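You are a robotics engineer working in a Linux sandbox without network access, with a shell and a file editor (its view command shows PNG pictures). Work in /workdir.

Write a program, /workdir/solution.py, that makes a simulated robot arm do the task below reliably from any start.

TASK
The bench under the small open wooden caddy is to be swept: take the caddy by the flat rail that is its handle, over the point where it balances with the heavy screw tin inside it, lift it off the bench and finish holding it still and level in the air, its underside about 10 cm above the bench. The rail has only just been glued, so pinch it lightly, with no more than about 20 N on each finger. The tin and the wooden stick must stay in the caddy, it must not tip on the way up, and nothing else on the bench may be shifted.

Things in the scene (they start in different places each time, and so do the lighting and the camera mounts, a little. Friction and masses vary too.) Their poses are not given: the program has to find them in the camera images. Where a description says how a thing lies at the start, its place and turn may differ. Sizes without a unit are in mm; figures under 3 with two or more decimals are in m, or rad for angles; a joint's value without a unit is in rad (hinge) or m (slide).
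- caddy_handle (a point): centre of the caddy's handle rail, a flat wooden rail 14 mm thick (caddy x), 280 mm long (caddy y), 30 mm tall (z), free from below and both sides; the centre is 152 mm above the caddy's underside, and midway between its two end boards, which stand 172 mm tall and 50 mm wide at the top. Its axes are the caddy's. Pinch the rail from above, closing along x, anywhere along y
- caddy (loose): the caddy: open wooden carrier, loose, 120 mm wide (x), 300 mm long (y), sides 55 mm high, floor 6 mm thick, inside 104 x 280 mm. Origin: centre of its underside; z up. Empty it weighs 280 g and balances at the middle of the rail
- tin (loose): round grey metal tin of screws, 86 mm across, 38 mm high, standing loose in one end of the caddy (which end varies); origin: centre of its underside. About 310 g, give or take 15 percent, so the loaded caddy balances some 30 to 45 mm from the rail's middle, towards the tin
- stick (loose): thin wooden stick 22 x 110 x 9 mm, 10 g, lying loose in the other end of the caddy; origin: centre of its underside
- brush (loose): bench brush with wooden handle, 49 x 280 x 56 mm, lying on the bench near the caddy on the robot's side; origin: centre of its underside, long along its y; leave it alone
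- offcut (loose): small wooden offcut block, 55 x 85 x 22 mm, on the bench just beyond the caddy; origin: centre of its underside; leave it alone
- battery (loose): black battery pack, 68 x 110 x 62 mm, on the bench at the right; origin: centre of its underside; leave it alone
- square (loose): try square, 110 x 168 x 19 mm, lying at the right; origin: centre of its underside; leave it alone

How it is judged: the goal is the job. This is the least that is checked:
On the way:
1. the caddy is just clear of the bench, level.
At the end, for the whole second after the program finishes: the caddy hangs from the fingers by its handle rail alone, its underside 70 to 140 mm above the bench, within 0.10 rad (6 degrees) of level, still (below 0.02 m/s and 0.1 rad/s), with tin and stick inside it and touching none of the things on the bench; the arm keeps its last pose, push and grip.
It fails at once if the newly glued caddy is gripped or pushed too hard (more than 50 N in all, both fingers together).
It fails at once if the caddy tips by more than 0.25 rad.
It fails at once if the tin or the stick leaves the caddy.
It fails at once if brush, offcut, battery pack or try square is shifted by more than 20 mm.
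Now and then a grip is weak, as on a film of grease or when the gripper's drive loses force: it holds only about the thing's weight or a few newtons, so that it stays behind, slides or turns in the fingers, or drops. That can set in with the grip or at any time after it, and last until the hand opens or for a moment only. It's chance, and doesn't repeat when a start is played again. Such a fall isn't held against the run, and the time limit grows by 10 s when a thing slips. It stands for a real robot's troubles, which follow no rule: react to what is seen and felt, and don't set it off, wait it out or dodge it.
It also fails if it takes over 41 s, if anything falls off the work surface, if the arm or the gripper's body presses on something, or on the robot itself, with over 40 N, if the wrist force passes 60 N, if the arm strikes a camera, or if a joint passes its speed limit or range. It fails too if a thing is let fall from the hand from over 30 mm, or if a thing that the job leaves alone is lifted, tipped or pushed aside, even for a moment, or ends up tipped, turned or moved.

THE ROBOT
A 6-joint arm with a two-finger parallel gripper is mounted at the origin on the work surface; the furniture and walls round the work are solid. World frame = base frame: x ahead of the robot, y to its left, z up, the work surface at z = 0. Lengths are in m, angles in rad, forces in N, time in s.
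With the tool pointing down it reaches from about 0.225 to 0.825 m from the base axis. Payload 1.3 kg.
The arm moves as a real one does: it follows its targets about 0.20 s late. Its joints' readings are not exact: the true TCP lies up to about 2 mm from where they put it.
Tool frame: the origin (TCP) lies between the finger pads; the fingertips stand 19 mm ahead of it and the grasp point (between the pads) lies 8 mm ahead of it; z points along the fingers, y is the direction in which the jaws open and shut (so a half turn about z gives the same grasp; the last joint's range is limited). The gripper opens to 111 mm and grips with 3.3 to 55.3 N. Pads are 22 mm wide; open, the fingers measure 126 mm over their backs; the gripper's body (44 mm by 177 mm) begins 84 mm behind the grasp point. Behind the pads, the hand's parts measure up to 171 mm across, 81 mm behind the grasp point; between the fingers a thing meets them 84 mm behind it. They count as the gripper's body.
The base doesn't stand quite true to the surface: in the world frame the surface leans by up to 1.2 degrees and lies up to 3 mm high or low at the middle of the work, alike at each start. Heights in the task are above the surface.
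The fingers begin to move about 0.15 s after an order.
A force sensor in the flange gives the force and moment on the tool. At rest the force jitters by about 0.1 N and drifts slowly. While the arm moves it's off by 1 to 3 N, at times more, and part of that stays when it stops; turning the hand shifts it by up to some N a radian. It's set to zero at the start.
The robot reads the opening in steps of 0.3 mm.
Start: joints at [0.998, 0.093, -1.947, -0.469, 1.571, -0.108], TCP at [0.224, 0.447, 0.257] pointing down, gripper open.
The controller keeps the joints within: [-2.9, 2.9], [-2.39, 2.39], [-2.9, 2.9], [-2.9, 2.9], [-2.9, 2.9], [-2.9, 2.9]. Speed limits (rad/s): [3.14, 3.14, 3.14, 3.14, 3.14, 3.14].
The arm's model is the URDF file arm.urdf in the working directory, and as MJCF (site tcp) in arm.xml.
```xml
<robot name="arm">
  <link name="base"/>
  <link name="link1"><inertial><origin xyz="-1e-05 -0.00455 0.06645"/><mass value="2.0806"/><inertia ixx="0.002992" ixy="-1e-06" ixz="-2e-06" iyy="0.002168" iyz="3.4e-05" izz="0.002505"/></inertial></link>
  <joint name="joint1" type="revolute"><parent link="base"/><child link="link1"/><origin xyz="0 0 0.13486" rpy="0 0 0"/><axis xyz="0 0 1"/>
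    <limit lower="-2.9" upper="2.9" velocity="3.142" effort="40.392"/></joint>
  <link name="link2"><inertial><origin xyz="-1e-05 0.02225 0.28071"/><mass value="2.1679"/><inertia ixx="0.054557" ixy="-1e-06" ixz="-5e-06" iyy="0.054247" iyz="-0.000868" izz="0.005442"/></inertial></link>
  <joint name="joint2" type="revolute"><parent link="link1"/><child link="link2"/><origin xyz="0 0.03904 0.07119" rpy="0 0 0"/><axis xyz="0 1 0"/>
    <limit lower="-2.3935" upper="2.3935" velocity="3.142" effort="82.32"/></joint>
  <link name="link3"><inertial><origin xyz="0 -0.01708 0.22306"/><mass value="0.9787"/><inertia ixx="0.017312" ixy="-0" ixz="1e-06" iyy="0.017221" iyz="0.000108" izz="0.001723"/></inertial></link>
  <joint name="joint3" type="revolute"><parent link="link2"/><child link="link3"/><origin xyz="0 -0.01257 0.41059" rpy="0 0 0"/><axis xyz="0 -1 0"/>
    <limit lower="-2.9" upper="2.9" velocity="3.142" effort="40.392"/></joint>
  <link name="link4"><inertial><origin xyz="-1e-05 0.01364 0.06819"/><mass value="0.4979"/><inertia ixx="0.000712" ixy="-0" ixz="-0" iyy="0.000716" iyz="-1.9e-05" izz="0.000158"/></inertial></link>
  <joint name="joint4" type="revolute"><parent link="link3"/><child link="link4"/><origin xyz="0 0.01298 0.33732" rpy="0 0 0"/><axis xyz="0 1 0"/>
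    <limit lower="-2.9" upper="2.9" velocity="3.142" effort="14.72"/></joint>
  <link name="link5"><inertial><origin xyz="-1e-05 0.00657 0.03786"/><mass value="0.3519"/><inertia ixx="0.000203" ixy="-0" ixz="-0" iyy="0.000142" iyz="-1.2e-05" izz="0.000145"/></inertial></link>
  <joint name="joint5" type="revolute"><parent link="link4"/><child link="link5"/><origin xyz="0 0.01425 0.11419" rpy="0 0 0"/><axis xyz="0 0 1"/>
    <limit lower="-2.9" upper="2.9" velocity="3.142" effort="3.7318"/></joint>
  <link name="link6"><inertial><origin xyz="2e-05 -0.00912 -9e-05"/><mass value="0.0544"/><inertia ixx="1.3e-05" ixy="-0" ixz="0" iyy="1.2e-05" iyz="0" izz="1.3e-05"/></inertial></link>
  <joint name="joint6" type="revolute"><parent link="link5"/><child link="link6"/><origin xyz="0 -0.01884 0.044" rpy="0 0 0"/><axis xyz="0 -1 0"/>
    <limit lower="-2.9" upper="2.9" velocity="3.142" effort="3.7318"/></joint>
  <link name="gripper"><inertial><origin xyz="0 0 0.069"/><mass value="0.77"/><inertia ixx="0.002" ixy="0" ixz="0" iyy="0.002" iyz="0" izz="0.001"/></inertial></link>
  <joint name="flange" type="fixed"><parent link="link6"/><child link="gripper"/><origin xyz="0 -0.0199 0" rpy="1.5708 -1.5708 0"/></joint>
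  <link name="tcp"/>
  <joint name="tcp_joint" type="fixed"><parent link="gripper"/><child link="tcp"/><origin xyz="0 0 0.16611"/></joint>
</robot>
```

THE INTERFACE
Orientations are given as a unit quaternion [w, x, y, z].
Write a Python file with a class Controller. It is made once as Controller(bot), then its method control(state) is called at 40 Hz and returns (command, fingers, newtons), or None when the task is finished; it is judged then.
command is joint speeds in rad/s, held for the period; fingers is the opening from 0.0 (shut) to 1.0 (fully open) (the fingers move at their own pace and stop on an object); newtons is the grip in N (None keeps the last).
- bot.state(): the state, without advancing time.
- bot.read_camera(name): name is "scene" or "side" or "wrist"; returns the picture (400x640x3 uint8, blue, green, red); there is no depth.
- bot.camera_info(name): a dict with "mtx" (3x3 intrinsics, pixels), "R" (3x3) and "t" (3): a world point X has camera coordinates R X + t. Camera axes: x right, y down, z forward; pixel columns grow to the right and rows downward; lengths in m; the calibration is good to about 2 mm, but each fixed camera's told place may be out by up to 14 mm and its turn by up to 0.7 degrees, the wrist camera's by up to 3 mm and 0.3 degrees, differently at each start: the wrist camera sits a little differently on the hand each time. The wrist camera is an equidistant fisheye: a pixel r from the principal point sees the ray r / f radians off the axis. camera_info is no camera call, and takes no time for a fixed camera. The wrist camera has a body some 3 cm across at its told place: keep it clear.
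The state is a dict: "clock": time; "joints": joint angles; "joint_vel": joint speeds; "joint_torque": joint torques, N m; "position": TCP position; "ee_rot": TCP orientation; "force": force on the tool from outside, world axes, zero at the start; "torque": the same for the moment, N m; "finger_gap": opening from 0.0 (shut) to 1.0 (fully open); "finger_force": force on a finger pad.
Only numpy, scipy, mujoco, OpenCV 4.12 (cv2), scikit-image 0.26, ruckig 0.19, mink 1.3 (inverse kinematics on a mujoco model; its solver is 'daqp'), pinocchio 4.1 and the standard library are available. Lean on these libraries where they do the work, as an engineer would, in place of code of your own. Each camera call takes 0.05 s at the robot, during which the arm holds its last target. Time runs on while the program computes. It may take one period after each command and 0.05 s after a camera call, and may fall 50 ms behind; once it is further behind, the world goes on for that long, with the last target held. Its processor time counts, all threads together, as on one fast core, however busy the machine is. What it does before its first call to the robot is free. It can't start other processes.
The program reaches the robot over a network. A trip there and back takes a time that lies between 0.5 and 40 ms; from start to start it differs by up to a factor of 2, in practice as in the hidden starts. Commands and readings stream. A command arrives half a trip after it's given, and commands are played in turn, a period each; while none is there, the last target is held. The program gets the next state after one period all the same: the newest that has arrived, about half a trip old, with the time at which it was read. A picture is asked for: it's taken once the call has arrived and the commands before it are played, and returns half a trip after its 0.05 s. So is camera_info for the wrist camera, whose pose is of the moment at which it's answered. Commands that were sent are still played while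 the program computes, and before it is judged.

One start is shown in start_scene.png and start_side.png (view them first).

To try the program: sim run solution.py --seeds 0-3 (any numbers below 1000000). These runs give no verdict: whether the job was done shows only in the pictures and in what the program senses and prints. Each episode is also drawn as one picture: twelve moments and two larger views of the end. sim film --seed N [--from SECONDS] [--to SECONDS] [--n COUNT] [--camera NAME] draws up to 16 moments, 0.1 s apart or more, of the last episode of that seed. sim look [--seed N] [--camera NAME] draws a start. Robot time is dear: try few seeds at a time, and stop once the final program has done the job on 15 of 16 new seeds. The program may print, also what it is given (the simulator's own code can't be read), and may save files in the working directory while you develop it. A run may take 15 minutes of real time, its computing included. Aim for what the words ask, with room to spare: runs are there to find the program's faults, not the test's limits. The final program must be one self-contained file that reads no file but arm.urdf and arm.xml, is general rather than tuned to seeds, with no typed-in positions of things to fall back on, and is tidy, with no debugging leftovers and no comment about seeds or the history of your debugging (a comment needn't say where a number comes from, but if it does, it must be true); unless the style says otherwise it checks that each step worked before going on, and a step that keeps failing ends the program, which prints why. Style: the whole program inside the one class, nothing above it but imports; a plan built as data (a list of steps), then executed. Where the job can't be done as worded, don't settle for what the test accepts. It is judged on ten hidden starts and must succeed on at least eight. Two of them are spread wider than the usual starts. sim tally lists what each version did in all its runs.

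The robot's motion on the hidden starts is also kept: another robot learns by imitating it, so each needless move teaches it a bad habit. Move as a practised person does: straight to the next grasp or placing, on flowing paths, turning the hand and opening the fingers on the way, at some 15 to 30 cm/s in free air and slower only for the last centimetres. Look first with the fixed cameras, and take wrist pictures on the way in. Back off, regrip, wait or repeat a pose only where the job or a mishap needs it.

View /workdir/start_scene.png

View /workdir/start_side.png

```bash
cd /workdir; ls -la; cat arm.xml; sim --help; sim run --help; sim look --help; sim film --help; nproc
```

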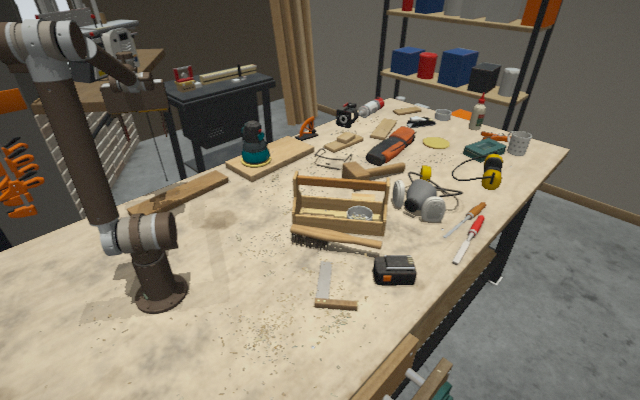

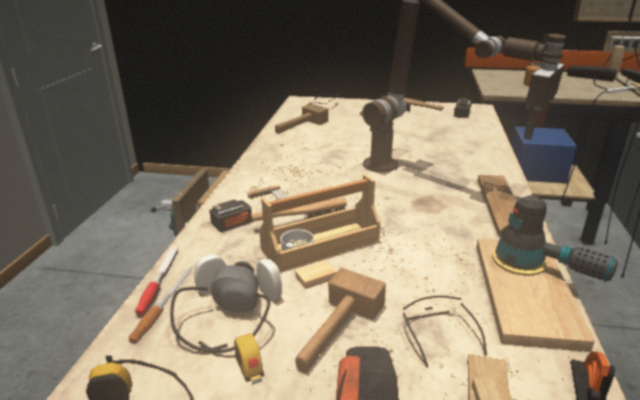

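```text
total 796
drwxr-xr-x  3 agent agent   4096 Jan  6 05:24 .
drwxr-xr-x 23 root  root    4096 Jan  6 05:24 ..
-rw-r--r--  1 agent agent   3042 Jan  1  1970 arm.urdf
-rw-r--r--  1 agent agent   2086 Jan  1  1970 arm.xml
drwxr-xr-x  2 agent agent   4096 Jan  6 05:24 pics
-rw-r--r--  1 agent agent 420199 Jan  1  1970 start_scene.png
-rw-r--r--  1 agent agent 371810 Jan  1  1970 start_side.png
<mujoco model="arm">
  <compiler angle="radian" eulerseq="XYZ"/>
  <worldbody>
    <body name="link1" pos="0 0 0.13486" euler="0 0 0">
      <joint name="joint1" axis="0 0 1" range="-2.9 2.9" armature="0.194"/>
      <inertial pos="-1e-05 -0.00455 0.06645" mass="2.0806" fullinertia="0.002992 0.002168 0.002505 -1e-06 -2e-06 3.4e-05"/>
      <body name="link2" pos="0 0.03904 0.07119" euler="0 0 0">
        <joint name="joint2" axis="0 1 0" range="-2.3935 2.3935" armature="0.366"/>
        <inertial pos="-1e-05 0.02225 0.28071" mass="2.1679" fullinertia="0.054557 0.054247 0.005442 -1e-06 -5e-06 -0.000868"/>
        <body name="link3" pos="0 -0.01257 0.41059" euler="0 0 0">
          <joint name="joint3" axis="0 -1 0" range="-2.9 2.9" armature="0.109"/>
          <inertial pos="0 -0.01708 0.22306" mass="0.9787" fullinertia="0.017312 0.017221 0.001723 -0 1e-06 0.000108"/>
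          <body name="link4" pos="0 0.01298 0.33732" euler="0 0 0">
            <joint name="joint4" axis="0 1 0" range="-2.9 2.9" armature="0.0262"/>
            <inertial pos="-1e-05 0.01364 0.06819" mass="0.4979" fullinertia="0.000712 0.000716 0.000158 -0 -0 -1.9e-05"/>
            <body name="link5" pos="0 0.01425 0.11419" euler="0 0 0">
              <joint name="joint5" axis="0 0 1" range="-2.9 2.9" armature="0.00687"/>
              <inertial pos="-1e-05 0.00657 0.03786" mass="0.3519" fullinertia="0.000203 0.000142 0.000145 -0 -0 -1.2e-05"/>
              <body name="link6" pos="0 -0.01884 0.044" euler="0 0 0">
                <joint name="joint6" axis="0 -1 0" range="-2.9 2.9" armature="0.00334"/>
                <inertial pos="2e-05 -0.00912 -9e-05" mass="0.0544" fullinertia="1.3e-05 1.2e-05 1.3e-05 -0 0 0"/>
                <body name="gripper" pos="0 -0.0199 0" euler="1.5708 -1.5708 0">
                  <inertial pos="0 0 0.069" mass="0.77" diaginertia="0.002 0.002 0.001"/>
                  <site name="tcp" pos="0 0 0.16611"/>
                </body>
              </body>
            </body>
          </body>
        </body>
      </body>
    </body>
  </worldbody>
</mujoco>usage: sim [-h] {run,look,film,tally} ...

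positional arguments:
  {run,look,film,tally}

options:
  -h, --help            show this help message and exit
usage: sim run [-h] [--seeds SEEDS] [--film] program

positional arguments:
  program

options:
  -h, --help     show this help message and exit
  --seeds SEEDS
  --film
usage: sim look [-h] [--seed SEED] [--camera CAMERA]

options:
  -h, --help       show this help message and exit
  --seed SEED
  --camera CAMERA
usage: sim film [-h] [--seed SEED] [--from START] [--to STOP] [--n N]
                [--camera CAMERA]

options:
  -h, --help       show this help message and exit
  --seed SEED
  --from START
  --to STOP
  --n N
  --camera CAMERA
4
```

```bash
cd /workdir; mkdir -p dev data; cat > dev/grab.py <<'E'
import numpy as np, cv2, pickle, time
class Controller:
    def __init__(s, bot):
        d={}
        for n in ['scene','side','wrist']:
            d[n]=(bot.read_camera(n), bot.camera_info(n))
            print(n, {k:np.round(v,4).tolist() if not isinstance(v,str) else v for k,v in d[n][1].items()})
        d['state']=bot.state(); print(d['state'])
        pickle.dump(d,open('/workdir/data/g_%d.pkl'%int(time.time()*1000),'wb'))
    def control(s,st): return None
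E
time sim run dev/grab.py --seeds 0-7; ls data pics
```

```text
seed 0: ran (1.46 s)
  peaks (forces smoothed over 0.04 s; joint_speed as a share of its limit): {'wrist_N': 0.04, 'joint_speed': 0.0}
  printed:
    scene {'mtx': [[355.8297, 0.0, 323.0839], [0.0, 355.8297, 197.6858], [0.0, 0.0, 1.0]], 'R': [[0.6669, -0.7437, -0.0461], [-0.4311, -0.3346, -0.838], [0.6078, 0.5787, -0.5437]], 't': [-0.4234, 0.2518, 0.9442]}
    side {'mtx': [[491.9937, 0.0, 323.2163], [0.0, 491.9937, 201.6891], [0.0, 0.0, 1.0]], 'R': [[-0.1741, 0.9847, 0.0074], [0.4456, 0.0855, -0.8911], [-0.8781, -0.1519, -0.4537]], 't': [0.229, -0.0937, 1.7657]}
    wrist {'mtx': [[320.1736, 0.0, 319.4764], [0.0, 320.1736, 198.7616], [0.0, 0.0, 1.0]], 'R': [[0.8954, -0.4452, -0.007], [-0.4297, -0.868, 0.2487], [-0.1168, -0.2197, -0.9686]], 't': [0.0029, 0.4476, 0.5255]}
    {'clock': 0.1583, 'joints': array([ 1.00083608,  0.09278437, -1.95408391, -0.45969971,  1.57660796,
           -0.10758019]), 'joint_vel': array([ 0.0004826 ,  0.00014035,  0.00059214,  0.00181977, -0.00229968,
           -0.00195145]), 'joint_torque': array([-6.19278225e-02, -1.66787672e+01,  7.92640226e+00, -1.56803198e+00,
            4.45744959e-04,  3.88126434e-03]), 'position': array([0.21962915, 0.44440668, 0.25287412]), 'ee_rot': array([ 0.00091506,  0.85029788,  0.52623005, -0.00863808]), 'force': array([-0.19061806, -0.03619586, -0.16359318]), 'torque': array([-0.00515472,  0.0050772 ,  0.0018345 ]), 'finger_force': 0.0, 'finger_gap': 0.9989020878329734}
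seed 1: ran (1.45 s)
  peaks (forces smoothed over 0.04 s; joint_speed as a share of its limit): {'wrist_N': 0.04, 'joint_speed': 0.0}
  printed:
    scene {'mtx': [[355.8297, 0.0, 323.0839], [0.0, 355.8297, 197.6858], [0.0, 0.0, 1.0]], 'R': [[0.6762, -0.7365, -0.0172], [-0.406, -0.3531, -0.8429], [0.6147, 0.5769, -0.5378]], 't': [-0.4345, 0.2568, 0.9133]}
    side {'mtx': [[491.9937, 0.0, 323.2163], [0.0, 491.9937, 201.6891], [0.0, 0.0, 1.0]], 'R': [[-0.1772, 0.9842, 0.006], [0.4645, 0.089, -0.8811], [-0.8677, -0.1533, -0.4729]], 't': [0.2343, -0.1192, 1.79]}
    wrist {'mtx': [[320.1736, 0.0, 319.4764], [0.0, 320.1736, 198.7616], [0.0, 0.0, 1.0]], 'R': [[0.8954, -0.4452, -0.007], [-0.4297, -0.868, 0.2487], [-0.1168, -0.2197, -0.9686]], 't': [0.0029, 0.4476, 0.5255]}
    {'clock': 0.15, 'joints': array([ 1.00084534,  0.09278732, -1.95408752, -0.45970001,  1.57662149,
           -0.10758074]), 'joint_vel': array([ 0.00100025,  0.00155537,  0.00149684,  0.00167177, -0.00056986,
           -0.00202897]), 'joint_torque': array([-6.51979041e-02, -1.66492317e+01,  7.93690332e+00, -1.55443590e+00,
           -6.96291066e-03, -3.94799679e-03]), 'position': array([0.2196221 , 0.44440928, 0.25287109]), 'ee_rot': array([ 0.00091035,  0.85029529,  0.52623414, -0.00864382]), 'force': array([-0.01331832, -0.0095226 ,  0.03852538]), 'torque': array([-0.00033965, -0.00309953, -0.00143935]), 'finger_force': 0.0, 'finger_gap': 0.9989020878329734}
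seed 2: ran (1.45 s)
  peaks (forces smoothed over 0.04 s; joint_speed as a share of its limit): {'wrist_N': 0.04, 'joint_speed': 0.0}
  printed:
    scene {'mtx': [[355.8297, 0.0, 323.0839], [0.0, 355.8297, 197.6858], [0.0, 0.0, 1.0]], 'R': [[0.6786, -0.7344, -0.014], [-0.4083, -0.3614, -0.8383], [0.6105, 0.5746, -0.5451]], 't': [-0.4272, 0.2352, 0.9437]}
    side {'mtx': [[491.9937, 0.0, 323.2163], [0.0, 491.9937, 201.6891], [0.0, 0.0, 1.0]], 'R': [[-0.1524, 0.9883, 0.0044], [0.4683, 0.0761, -0.8803], [-0.8703, -0.1321, -0.4745]], 't': [0.1956, -0.1319, 1.799]}
    wrist {'mtx': [[320.1736, 0.0, 319.4764], [0.0, 320.1736, 198.7616], [0.0, 0.0, 1.0]], 'R': [[0.8954, -0.4452, -0.007], [-0.4297, -0.868, 0.2487], [-0.1168, -0.2197, -0.9686]], 't': [0.0029, 0.4476, 0.5255]}
    {'clock': 0.15, 'joints': array([ 1.00084425,  0.0927846 , -1.95408137, -0.45969771,  1.57662022,
           -0.10758077]), 'joint_vel': array([-0.00066068, -0.00021972, -0.00076511, -0.00067315, -0.00035568,
           -0.00097614]), 'joint_torque': array([-5.88374780e-02, -1.66578506e+01,  7.95547968e+00, -1.55887281e+00,
           -3.28861309e-03, -1.20891227e-02]), 'position': array([0.21962368, 0.44441026, 0.25287487]), 'ee_rot': array([ 0.0009095 ,  0.85029559,  0.52623372, -0.00864058]), 'force': array([-0.16948355, -0.23960473, -0.12937794]), 'torque': array([ 0.00649289,  0.00394991, -0.00311338]), 'finger_force': 0.0, 'finger_gap': 0.9989020878329734}
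seed 3: ran (1.46 s)
  peaks (forces smoothed over 0.04 s; joint_speed as a share of its limit): {'wrist_N': 0.04, 'joint_speed': 0.0}
  printed:
    scene {'mtx': [[355.8297, 0.0, 323.0839], [0.0, 355.8297, 197.6858], [0.0, 0.0, 1.0]], 'R': [[0.7031, -0.711, 0.0138], [-0.3773, -0.3894, -0.8403], [0.6028, 0.5856, -0.542]], 't': [-0.4232, 0.235, 0.9361]}
    side {'mtx': [[491.9937, 0.0, 323.2163], [0.0, 491.9937, 201.6891], [0.0, 0.0, 1.0]], 'R': [[-0.1641, 0.986, 0.0292], [0.4728, 0.1046, -0.8749], [-0.8657, -0.1298, -0.4834]], 't': [0.1916, -0.1345, 1.7749]}
    wrist {'mtx': [[320.1736, 0.0, 319.4764], [0.0, 320.1736, 198.7616], [0.0, 0.0, 1.0]], 'R': [[0.8954, -0.4452, -0.007], [-0.4297, -0.868, 0.2487], [-0.1168, -0.2197, -0.9686]], 't': [0.0029, 0.4476, 0.5255]}
    {'clock': 0.1583, 'joints': array([ 1.00083995,  0.09278943, -1.95408333, -0.45970107,  1.57660858,
           -0.10758284]), 'joint_vel': array([-0.00058004,  0.00055541, -0.00078009,  0.00011272, -0.00327515,
           -0.00044336]), 'joint_torque': array([-5.89284055e-02, -1.66684044e+01,  7.91413985e+00, -1.55967413e+00,
            5.07980421e-03, -1.16049245e-02]), 'position': array([0.21962772, 0.44440821, 0.2528721 ]), 'ee_rot': array([ 0.00091546,  0.85029615,  0.52623281, -0.00863962]), 'force': array([-0.34835478,  0.1464896 ,  0.08219411]), 'torque': array([ 0.0006959 , -0.00249273,  0.00123966]), 'finger_force': 0.0, 'finger_gap': 0.9989020878329734}
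seed 4: ran (1.46 s)
  peaks (forces smoothed over 0.04 s; joint_speed as a share of its limit): {'wrist_N': 0.04, 'joint_speed': 0.0}
  printed:
    scene {'mtx': [[355.8297, 0.0, 323.0839], [0.0, 355.8297, 197.6858], [0.0, 0.0, 1.0]], 'R': [[0.6749, -0.7379, -0.0107], [-0.4255, -0.3772, -0.8226], [0.6029, 0.5597, -0.5685]], 't': [-0.4288, 0.2437, 0.938]}
    side {'mtx': [[491.9937, 0.0, 323.2163], [0.0, 491.9937, 201.6891], [0.0, 0.0, 1.0]], 'R': [[-0.2073, 0.9772, 0.0453], [0.4498, 0.1364, -0.8827], [-0.8688, -0.1626, -0.4678]], 't': [0.2544, -0.0903, 1.7787]}
    wrist {'mtx': [[320.1736, 0.0, 319.4764], [0.0, 320.1736, 198.7616], [0.0, 0.0, 1.0]], 'R': [[0.8954, -0.4452, -0.007], [-0.4297, -0.868, 0.2487], [-0.1168, -0.2197, -0.9686]], 't': [0.0029, 0.4476, 0.5255]}
    {'clock': 0.1583, 'joints': array([ 1.00083931,  0.09278902, -1.9540833 , -0.45969925,  1.57660496,
           -0.10757752]), 'joint_vel': array([ 0.00082393,  0.00063706, -0.00216863,  0.00026988, -0.00171229,
            0.00035495]), 'joint_torque': array([-4.61779897e-02, -1.66686744e+01,  7.94274151e+00, -1.54699826e+00,
            1.29687462e-03, -7.67868812e-03]), 'position': array([0.21962842, 0.44440734, 0.25287203]), 'ee_rot': array([ 0.00091741,  0.85029772,  0.52623028, -0.00863945]), 'force': array([ 0.15589938, -0.25738345, -0.03045709]), 'torque': array([-0.00171685, -0.01388048,  0.00995997]), 'finger_force': 0.0, 'finger_gap': 0.9989020878329734}
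seed 5: ran (1.46 s)
  peaks (forces smoothed over 0.04 s; joint_speed as a share of its limit): {'wrist_N': 0.04, 'joint_speed': 0.0}
  printed:
    scene {'mtx': [[355.8297, 0.0, 323.0839], [0.0, 355.8297, 197.6858], [0.0, 0.0, 1.0]], 'R': [[0.6647, -0.7467, -0.0232], [-0.4077, -0.3365, -0.8488], [0.626, 0.5737, -0.5281]], 't': [-0.4249, 0.2763, 0.9064]}
    side {'mtx': [[491.9937, 0.0, 323.2163], [0.0, 491.9937, 201.6891], [0.0, 0.0, 1.0]], 'R': [[-0.1422, 0.9898, 0.0034], [0.4592, 0.069, -0.8856], [-0.8768, -0.1244, -0.4644]], 't': [0.19, -0.1171, 1.7971]}
    wrist {'mtx': [[320.1736, 0.0, 319.4764], [0.0, 320.1736, 198.7616], [0.0, 0.0, 1.0]], 'R': [[0.8954, -0.4452, -0.007], [-0.4297, -0.868, 0.2487], [-0.1168, -0.2197, -0.9686]], 't': [0.0029, 0.4476, 0.5255]}
    {'clock': 0.1583, 'joints': array([ 1.00084094,  0.09278547, -1.95408125, -0.45969735,  1.57660772,
           -0.10758081]), 'joint_vel': array([ 0.00117094, -0.00249845, -0.0003072 , -0.00115675, -0.00229321,
           -0.00084576]), 'joint_torque': array([-6.91765405e-02, -1.66762790e+01,  7.94446795e+00, -1.59164770e+00,
           -2.23476206e-03, -1.97188787e-02]), 'position': array([0.21962731, 0.44440816, 0.25287443]), 'ee_rot': array([ 0.00091536,  0.85029644,  0.52623238, -0.00863838]), 'force': array([-0.04917689, -0.0146521 , -0.12980536]), 'torque': array([-0.01201072, -0.00285645,  0.00236238]), 'finger_force': 0.0, 'finger_gap': 0.9989020878329734}
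seed 6: ran (1.46 s)
  peaks (forces smoothed over 0.04 s; joint_speed as a share of its limit): {'wrist_N': 0.04, 'joint_speed': 0.0}
  printed:
    scene {'mtx': [[355.8297, 0.0, 323.0839], [0.0, 355.8297, 197.6858], [0.0, 0.0, 1.0]], 'R': [[0.6714, -0.7406, -0.0278], [-0.4208, -0.35, -0.8369], [0.6101, 0.5736, -0.5466]], 't': [-0.4201, 0.2819, 0.9246]}
    side {'mtx': [[491.9937, 0.0, 323.2163], [0.0, 491.9937, 201.6891], [0.0, 0.0, 1.0]], 'R': [[-0.145, 0.9893, 0.0174], [0.4814, 0.0859, -0.8723], [-0.8644, -0.1181, -0.4887]], 't': [0.1716, -0.139, 1.7815]}
    wrist {'mtx': [[320.1736, 0.0, 319.4764], [0.0, 320.1736, 198.7616], [0.0, 0.0, 1.0]], 'R': [[0.8954, -0.4452, -0.007], [-0.4297, -0.868, 0.2487], [-0.1168, -0.2197, -0.9686]], 't': [0.0029, 0.4476, 0.5255]}
    {'clock': 0.1583, 'joints': array([ 1.00084118,  0.09278676, -1.95408284, -0.45970018,  1.57660712,
           -0.10757966]), 'joint_vel': array([-4.01683918e-05, -1.20746226e-03,  7.07418438e-04, -1.18834347e-03,
           -2.71234228e-04,  3.76418358e-05]), 'joint_torque': array([-5.34387553e-02, -1.66624726e+01,  7.93162227e+00, -1.55642665e+00,
            1.11229954e-03, -1.37541449e-02]), 'position': array([0.21962735, 0.44440821, 0.2528735 ]), 'ee_rot': array([ 0.00091565,  0.85029667,  0.52623199, -0.00863828]), 'force': array([0.0293793 , 0.00095902, 0.26976727]), 'torque': array([-0.01703964, -0.01062502,  0.00189576]), 'finger_force': 0.0, 'finger_gap': 0.9989020878329734}
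seed 7: ran (1.46 s)
  peaks (forces smoothed over 0.04 s; joint_speed as a share of its limit): {'wrist_N': 0.04, 'joint_speed': 0.0}
  printed:
    scene {'mtx': [[355.8297, 0.0, 323.0839], [0.0, 355.8297, 197.6858], [0.0, 0.0, 1.0]], 'R': [[0.6498, -0.7595, -0.0301], [-0.4127, -0.3193, -0.8531], [0.6383, 0.5668, -0.5209]], 't': [-0.4296, 0.2686, 0.923]}
    side {'mtx': [[491.9937, 0.0, 323.2163], [0.0, 491.9937, 201.6891], [0.0, 0.0, 1.0]], 'R': [[-0.1724, 0.9843, 0.0364], [0.4439, 0.1106, -0.8892], [-0.8793, -0.1372, -0.456]], 't': [0.2199, -0.0929, 1.766]}
    wrist {'mtx': [[320.1736, 0.0, 319.4764], [0.0, 320.1736, 198.7616], [0.0, 0.0, 1.0]], 'R': [[0.8954, -0.4452, -0.007], [-0.4297, -0.868, 0.2487], [-0.1168, -0.2197, -0.9686]], 't': [0.0029, 0.4476, 0.5255]}
    {'clock': 0.1583, 'joints': array([ 1.00083598,  0.09278728, -1.95408598, -0.45970044,  1.57660805,
           -0.10758176]), 'joint_vel': array([ 0.00182956,  0.00090241,  0.00040485,  0.00082939, -0.00388492,
           -0.00093555]), 'joint_torque': array([-6.36801465e-02, -1.66772720e+01,  7.94184026e+00, -1.55875069e+00,
            6.90347768e-03, -1.50826515e-02]), 'position': array([0.21962893, 0.44440628, 0.25287187]), 'ee_rot': array([ 0.00091593,  0.85029748,  0.52623066, -0.00864001]), 'force': array([0.2195448 , 0.09748183, 0.01969859]), 'torque': array([0.00717342, 0.00049886, 0.00679027]), 'finger_force': 0.0, 'finger_gap': 0.9989020878329734}
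8 run
data:
g_1799213344552.pkl
g_1799213344576.pkl
g_1799213344577.pkl
g_1799213344613.pkl
g_1799213349578.pkl
g_1799213349592.pkl
g_1799213349752.pkl
g_1799213349820.pkl

pics:

real	0m11.180s
user	0m0.018s
sys	0m0.009s
```

```bash
cd /workdir; cat > dev/mont.py <<'E'
import pickle,glob,cv2,numpy as np
fs=sorted(glob.glob('data/g_*.pkl'))
D=[pickle.load(open(f,'rb')) for f in fs]
def grid(ims,c): return np.vstack([np.hstack(ims[i:i+c]) for i in range(0,len(ims),c)])
cv2.imwrite('pics/a.png',grid([cv2.resize(d['scene'][0][130:300,240:460],None,fx=2.2,fy=2.2,interpolation=cv2.INTER_CUBIC) for d in D],4))
cv2.imwrite('pics/b.png',grid([cv2.resize(d['side'][0][140:310,210:430],None,fx=2.2,fy=2.2,interpolation=cv2.INTER_CUBIC) for d in D],4))
cv2.imwrite('pics/c.png',grid([d['wrist'][0] for d in D[:4]],2))
from scipy.spatial.transform import Rotation as Ro
d=D[0];i=d['wrist'][1];s=d['state'];R=Ro.from_quat(s['ee_rot'],scalar_first=True).as_matrix()
print(R.T@(-i['R'].T@i['t']-s['position']),R.T@i['R'].T,R)
for n in('scene','side'): i=d[n][1];print(-i['R'].T@i['t'])
E
python3 dev/mont.py
```

View /workdir/pics/a.png

View /workdir/pics/b.png

View /workdir/pics/c.png

```text
[ 6.61931277e-02 -6.31576433e-05 -1.45817858e-01] [[ 1.02888699e-03 -9.72347361e-01 -2.33537042e-01]
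 [ 9.99999316e-01  8.70508307e-04  7.81245779e-04]
 [-5.56346337e-04 -2.33537686e-01  9.72347592e-01]] [[ 0.44600683  0.89492414 -0.01373688]
 [ 0.8948927  -0.44615449 -0.01064061]
 [-0.01565131 -0.00754725 -0.99984903]]
[-0.19026705 -0.77091188  0.70560843]
[1.65729591 0.0543332  0.73657983]
```

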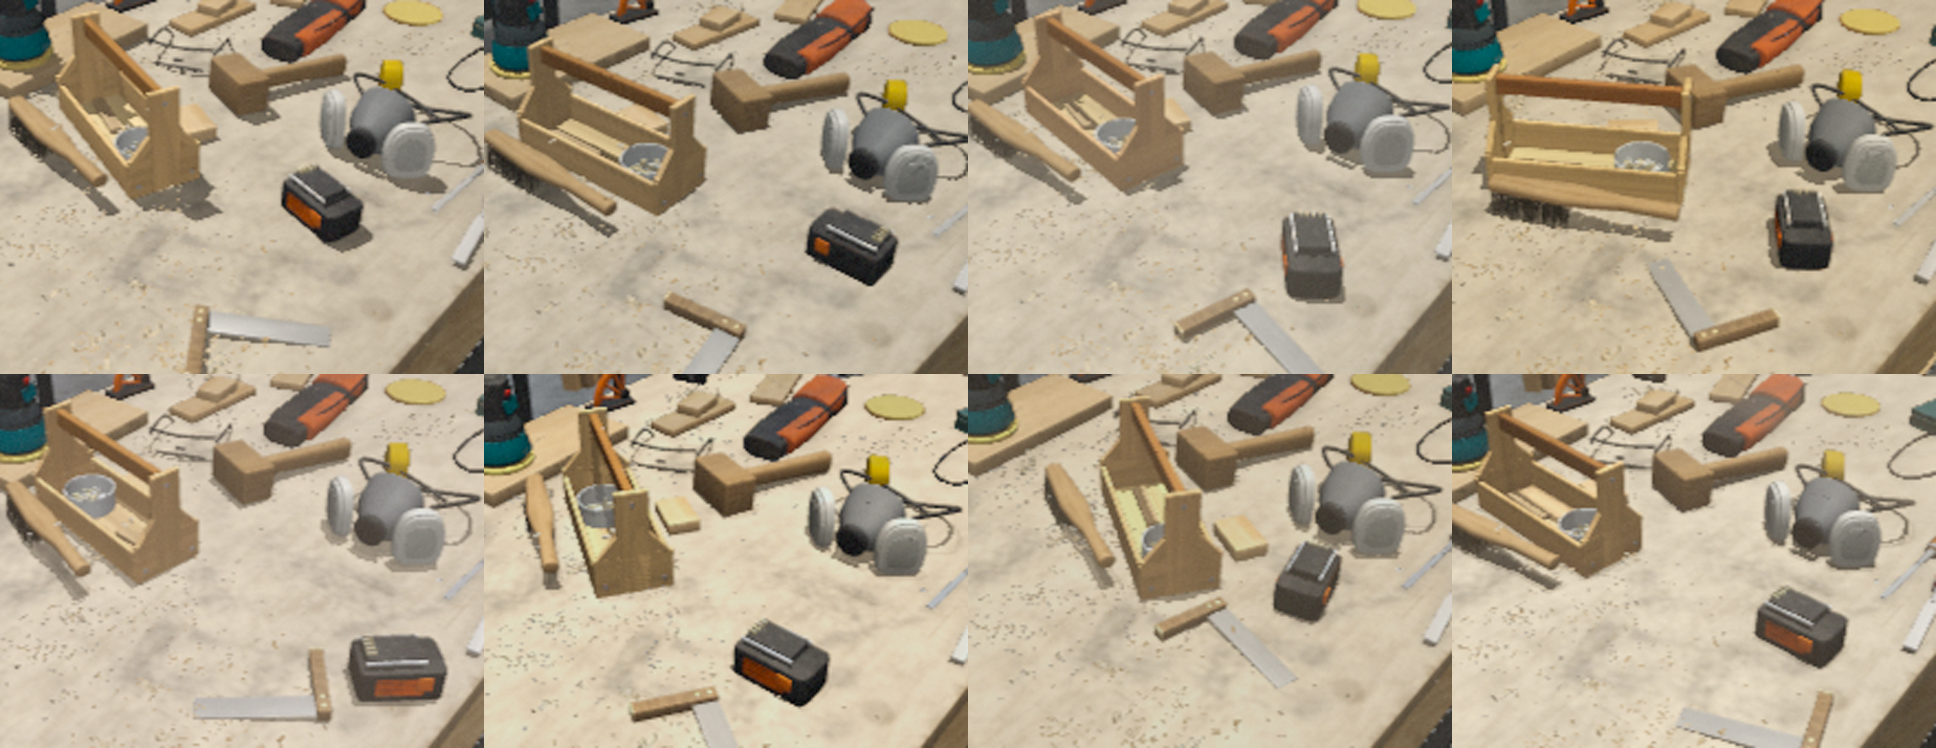

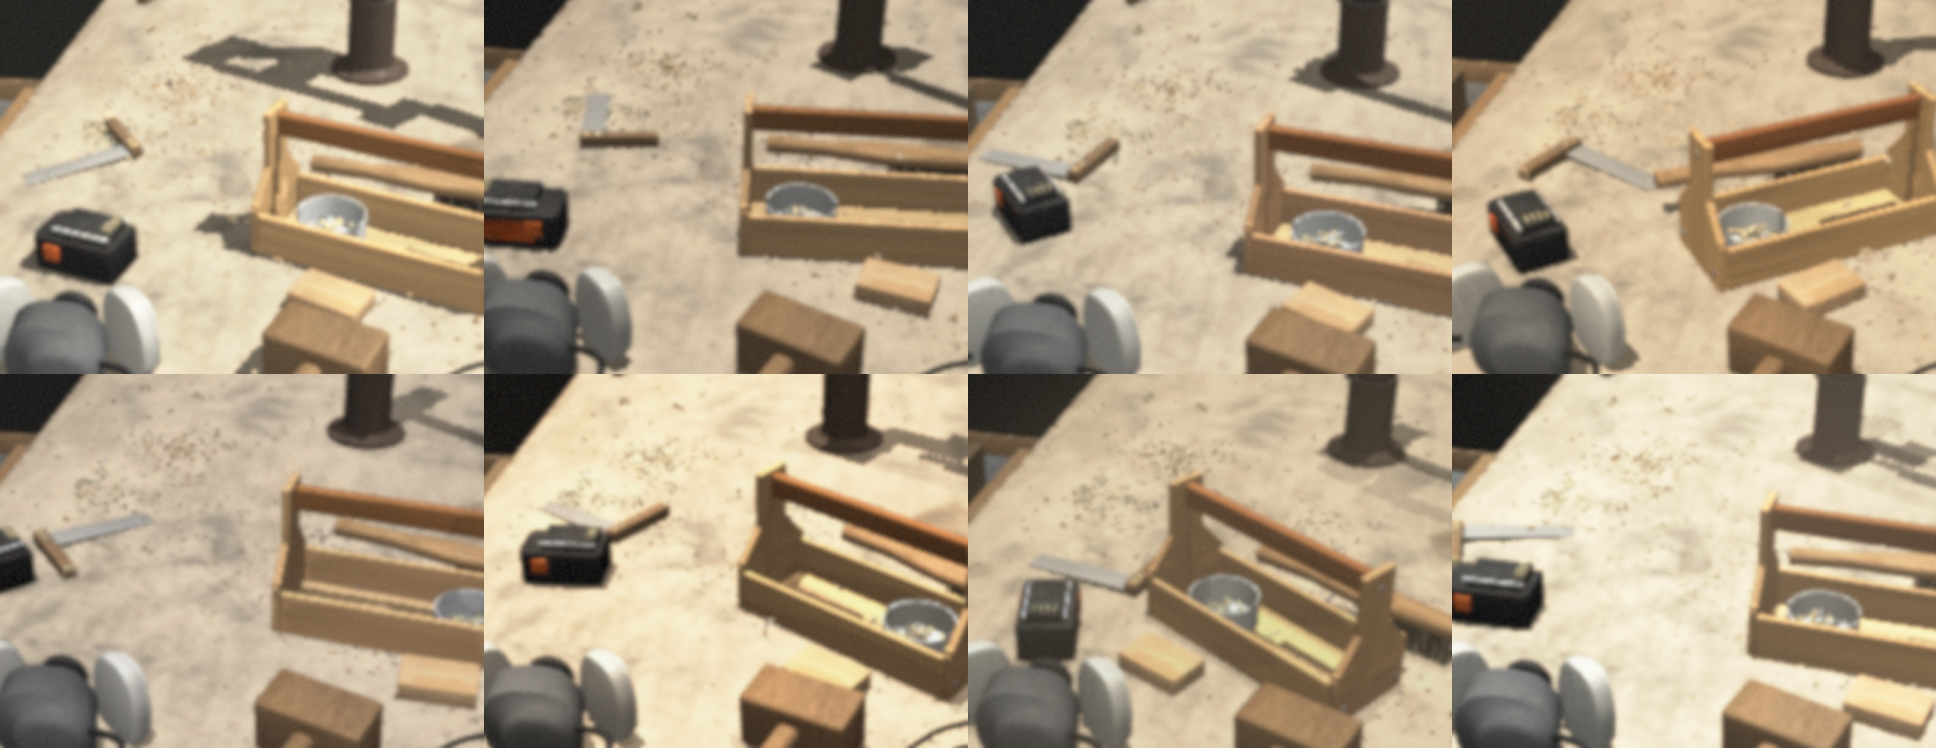

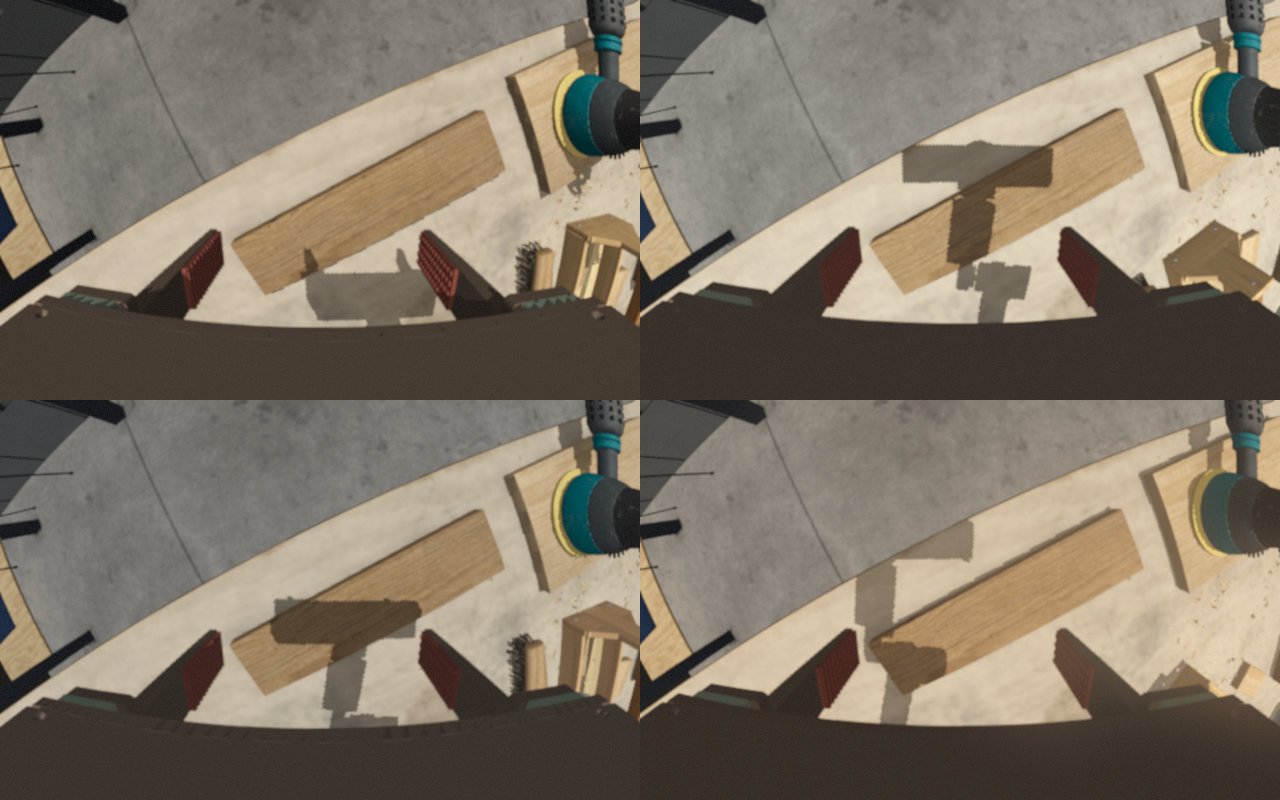

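```bash
cd /workdir; cat > dev/rect.py <<'E'
import pickle,glob,cv2,numpy as np
fs=sorted(glob.glob('data/g_*.pkl'))
D=[pickle.load(open(f,'rb')) for f in fs]
def grid(ims,c): return np.vstack([np.hstack(ims[i:i+c]) for i in range(0,len(ims),c)])
out=[]
for n in('scene','side'):
  a=[];b=[]
  for d in D:
    im,i=d[n]
    X,Y=np.meshgrid(np.arange(.15,.85,.003),np.arange(.45,-.45,-.003))
    P=np.stack([X,Y,X*0+.152],-1)@i['R'].T+i['t'];u=P@i['mtx'].T;u=(u[...,:2]/u[...,2:]).astype('f4')
    r=cv2.remap(im,u[...,0],u[...,1],1);a.append(r)
    L=np.log(r.astype('f4')+8);f=L[...,2]-L[...,1]
    b.append(cv2.applyColorMap(np.clip(f*400,0,255).astype('u1'),cv2.COLORMAP_TURBO))
  out+=a+b
cv2.imwrite('pics/a.png',grid(out,8))
cv2.imwrite('pics/b.png',np.hstack([cv2.resize(D[k]['scene'][0][130:240,250:350],None,fx=7,fy=7,interpolation=cv2.INTER_CUBIC) for k in (0,5)]))
E
python3 dev/rect.py
```

View /workdir/pics/a.png

View /workdir/pics/b.png

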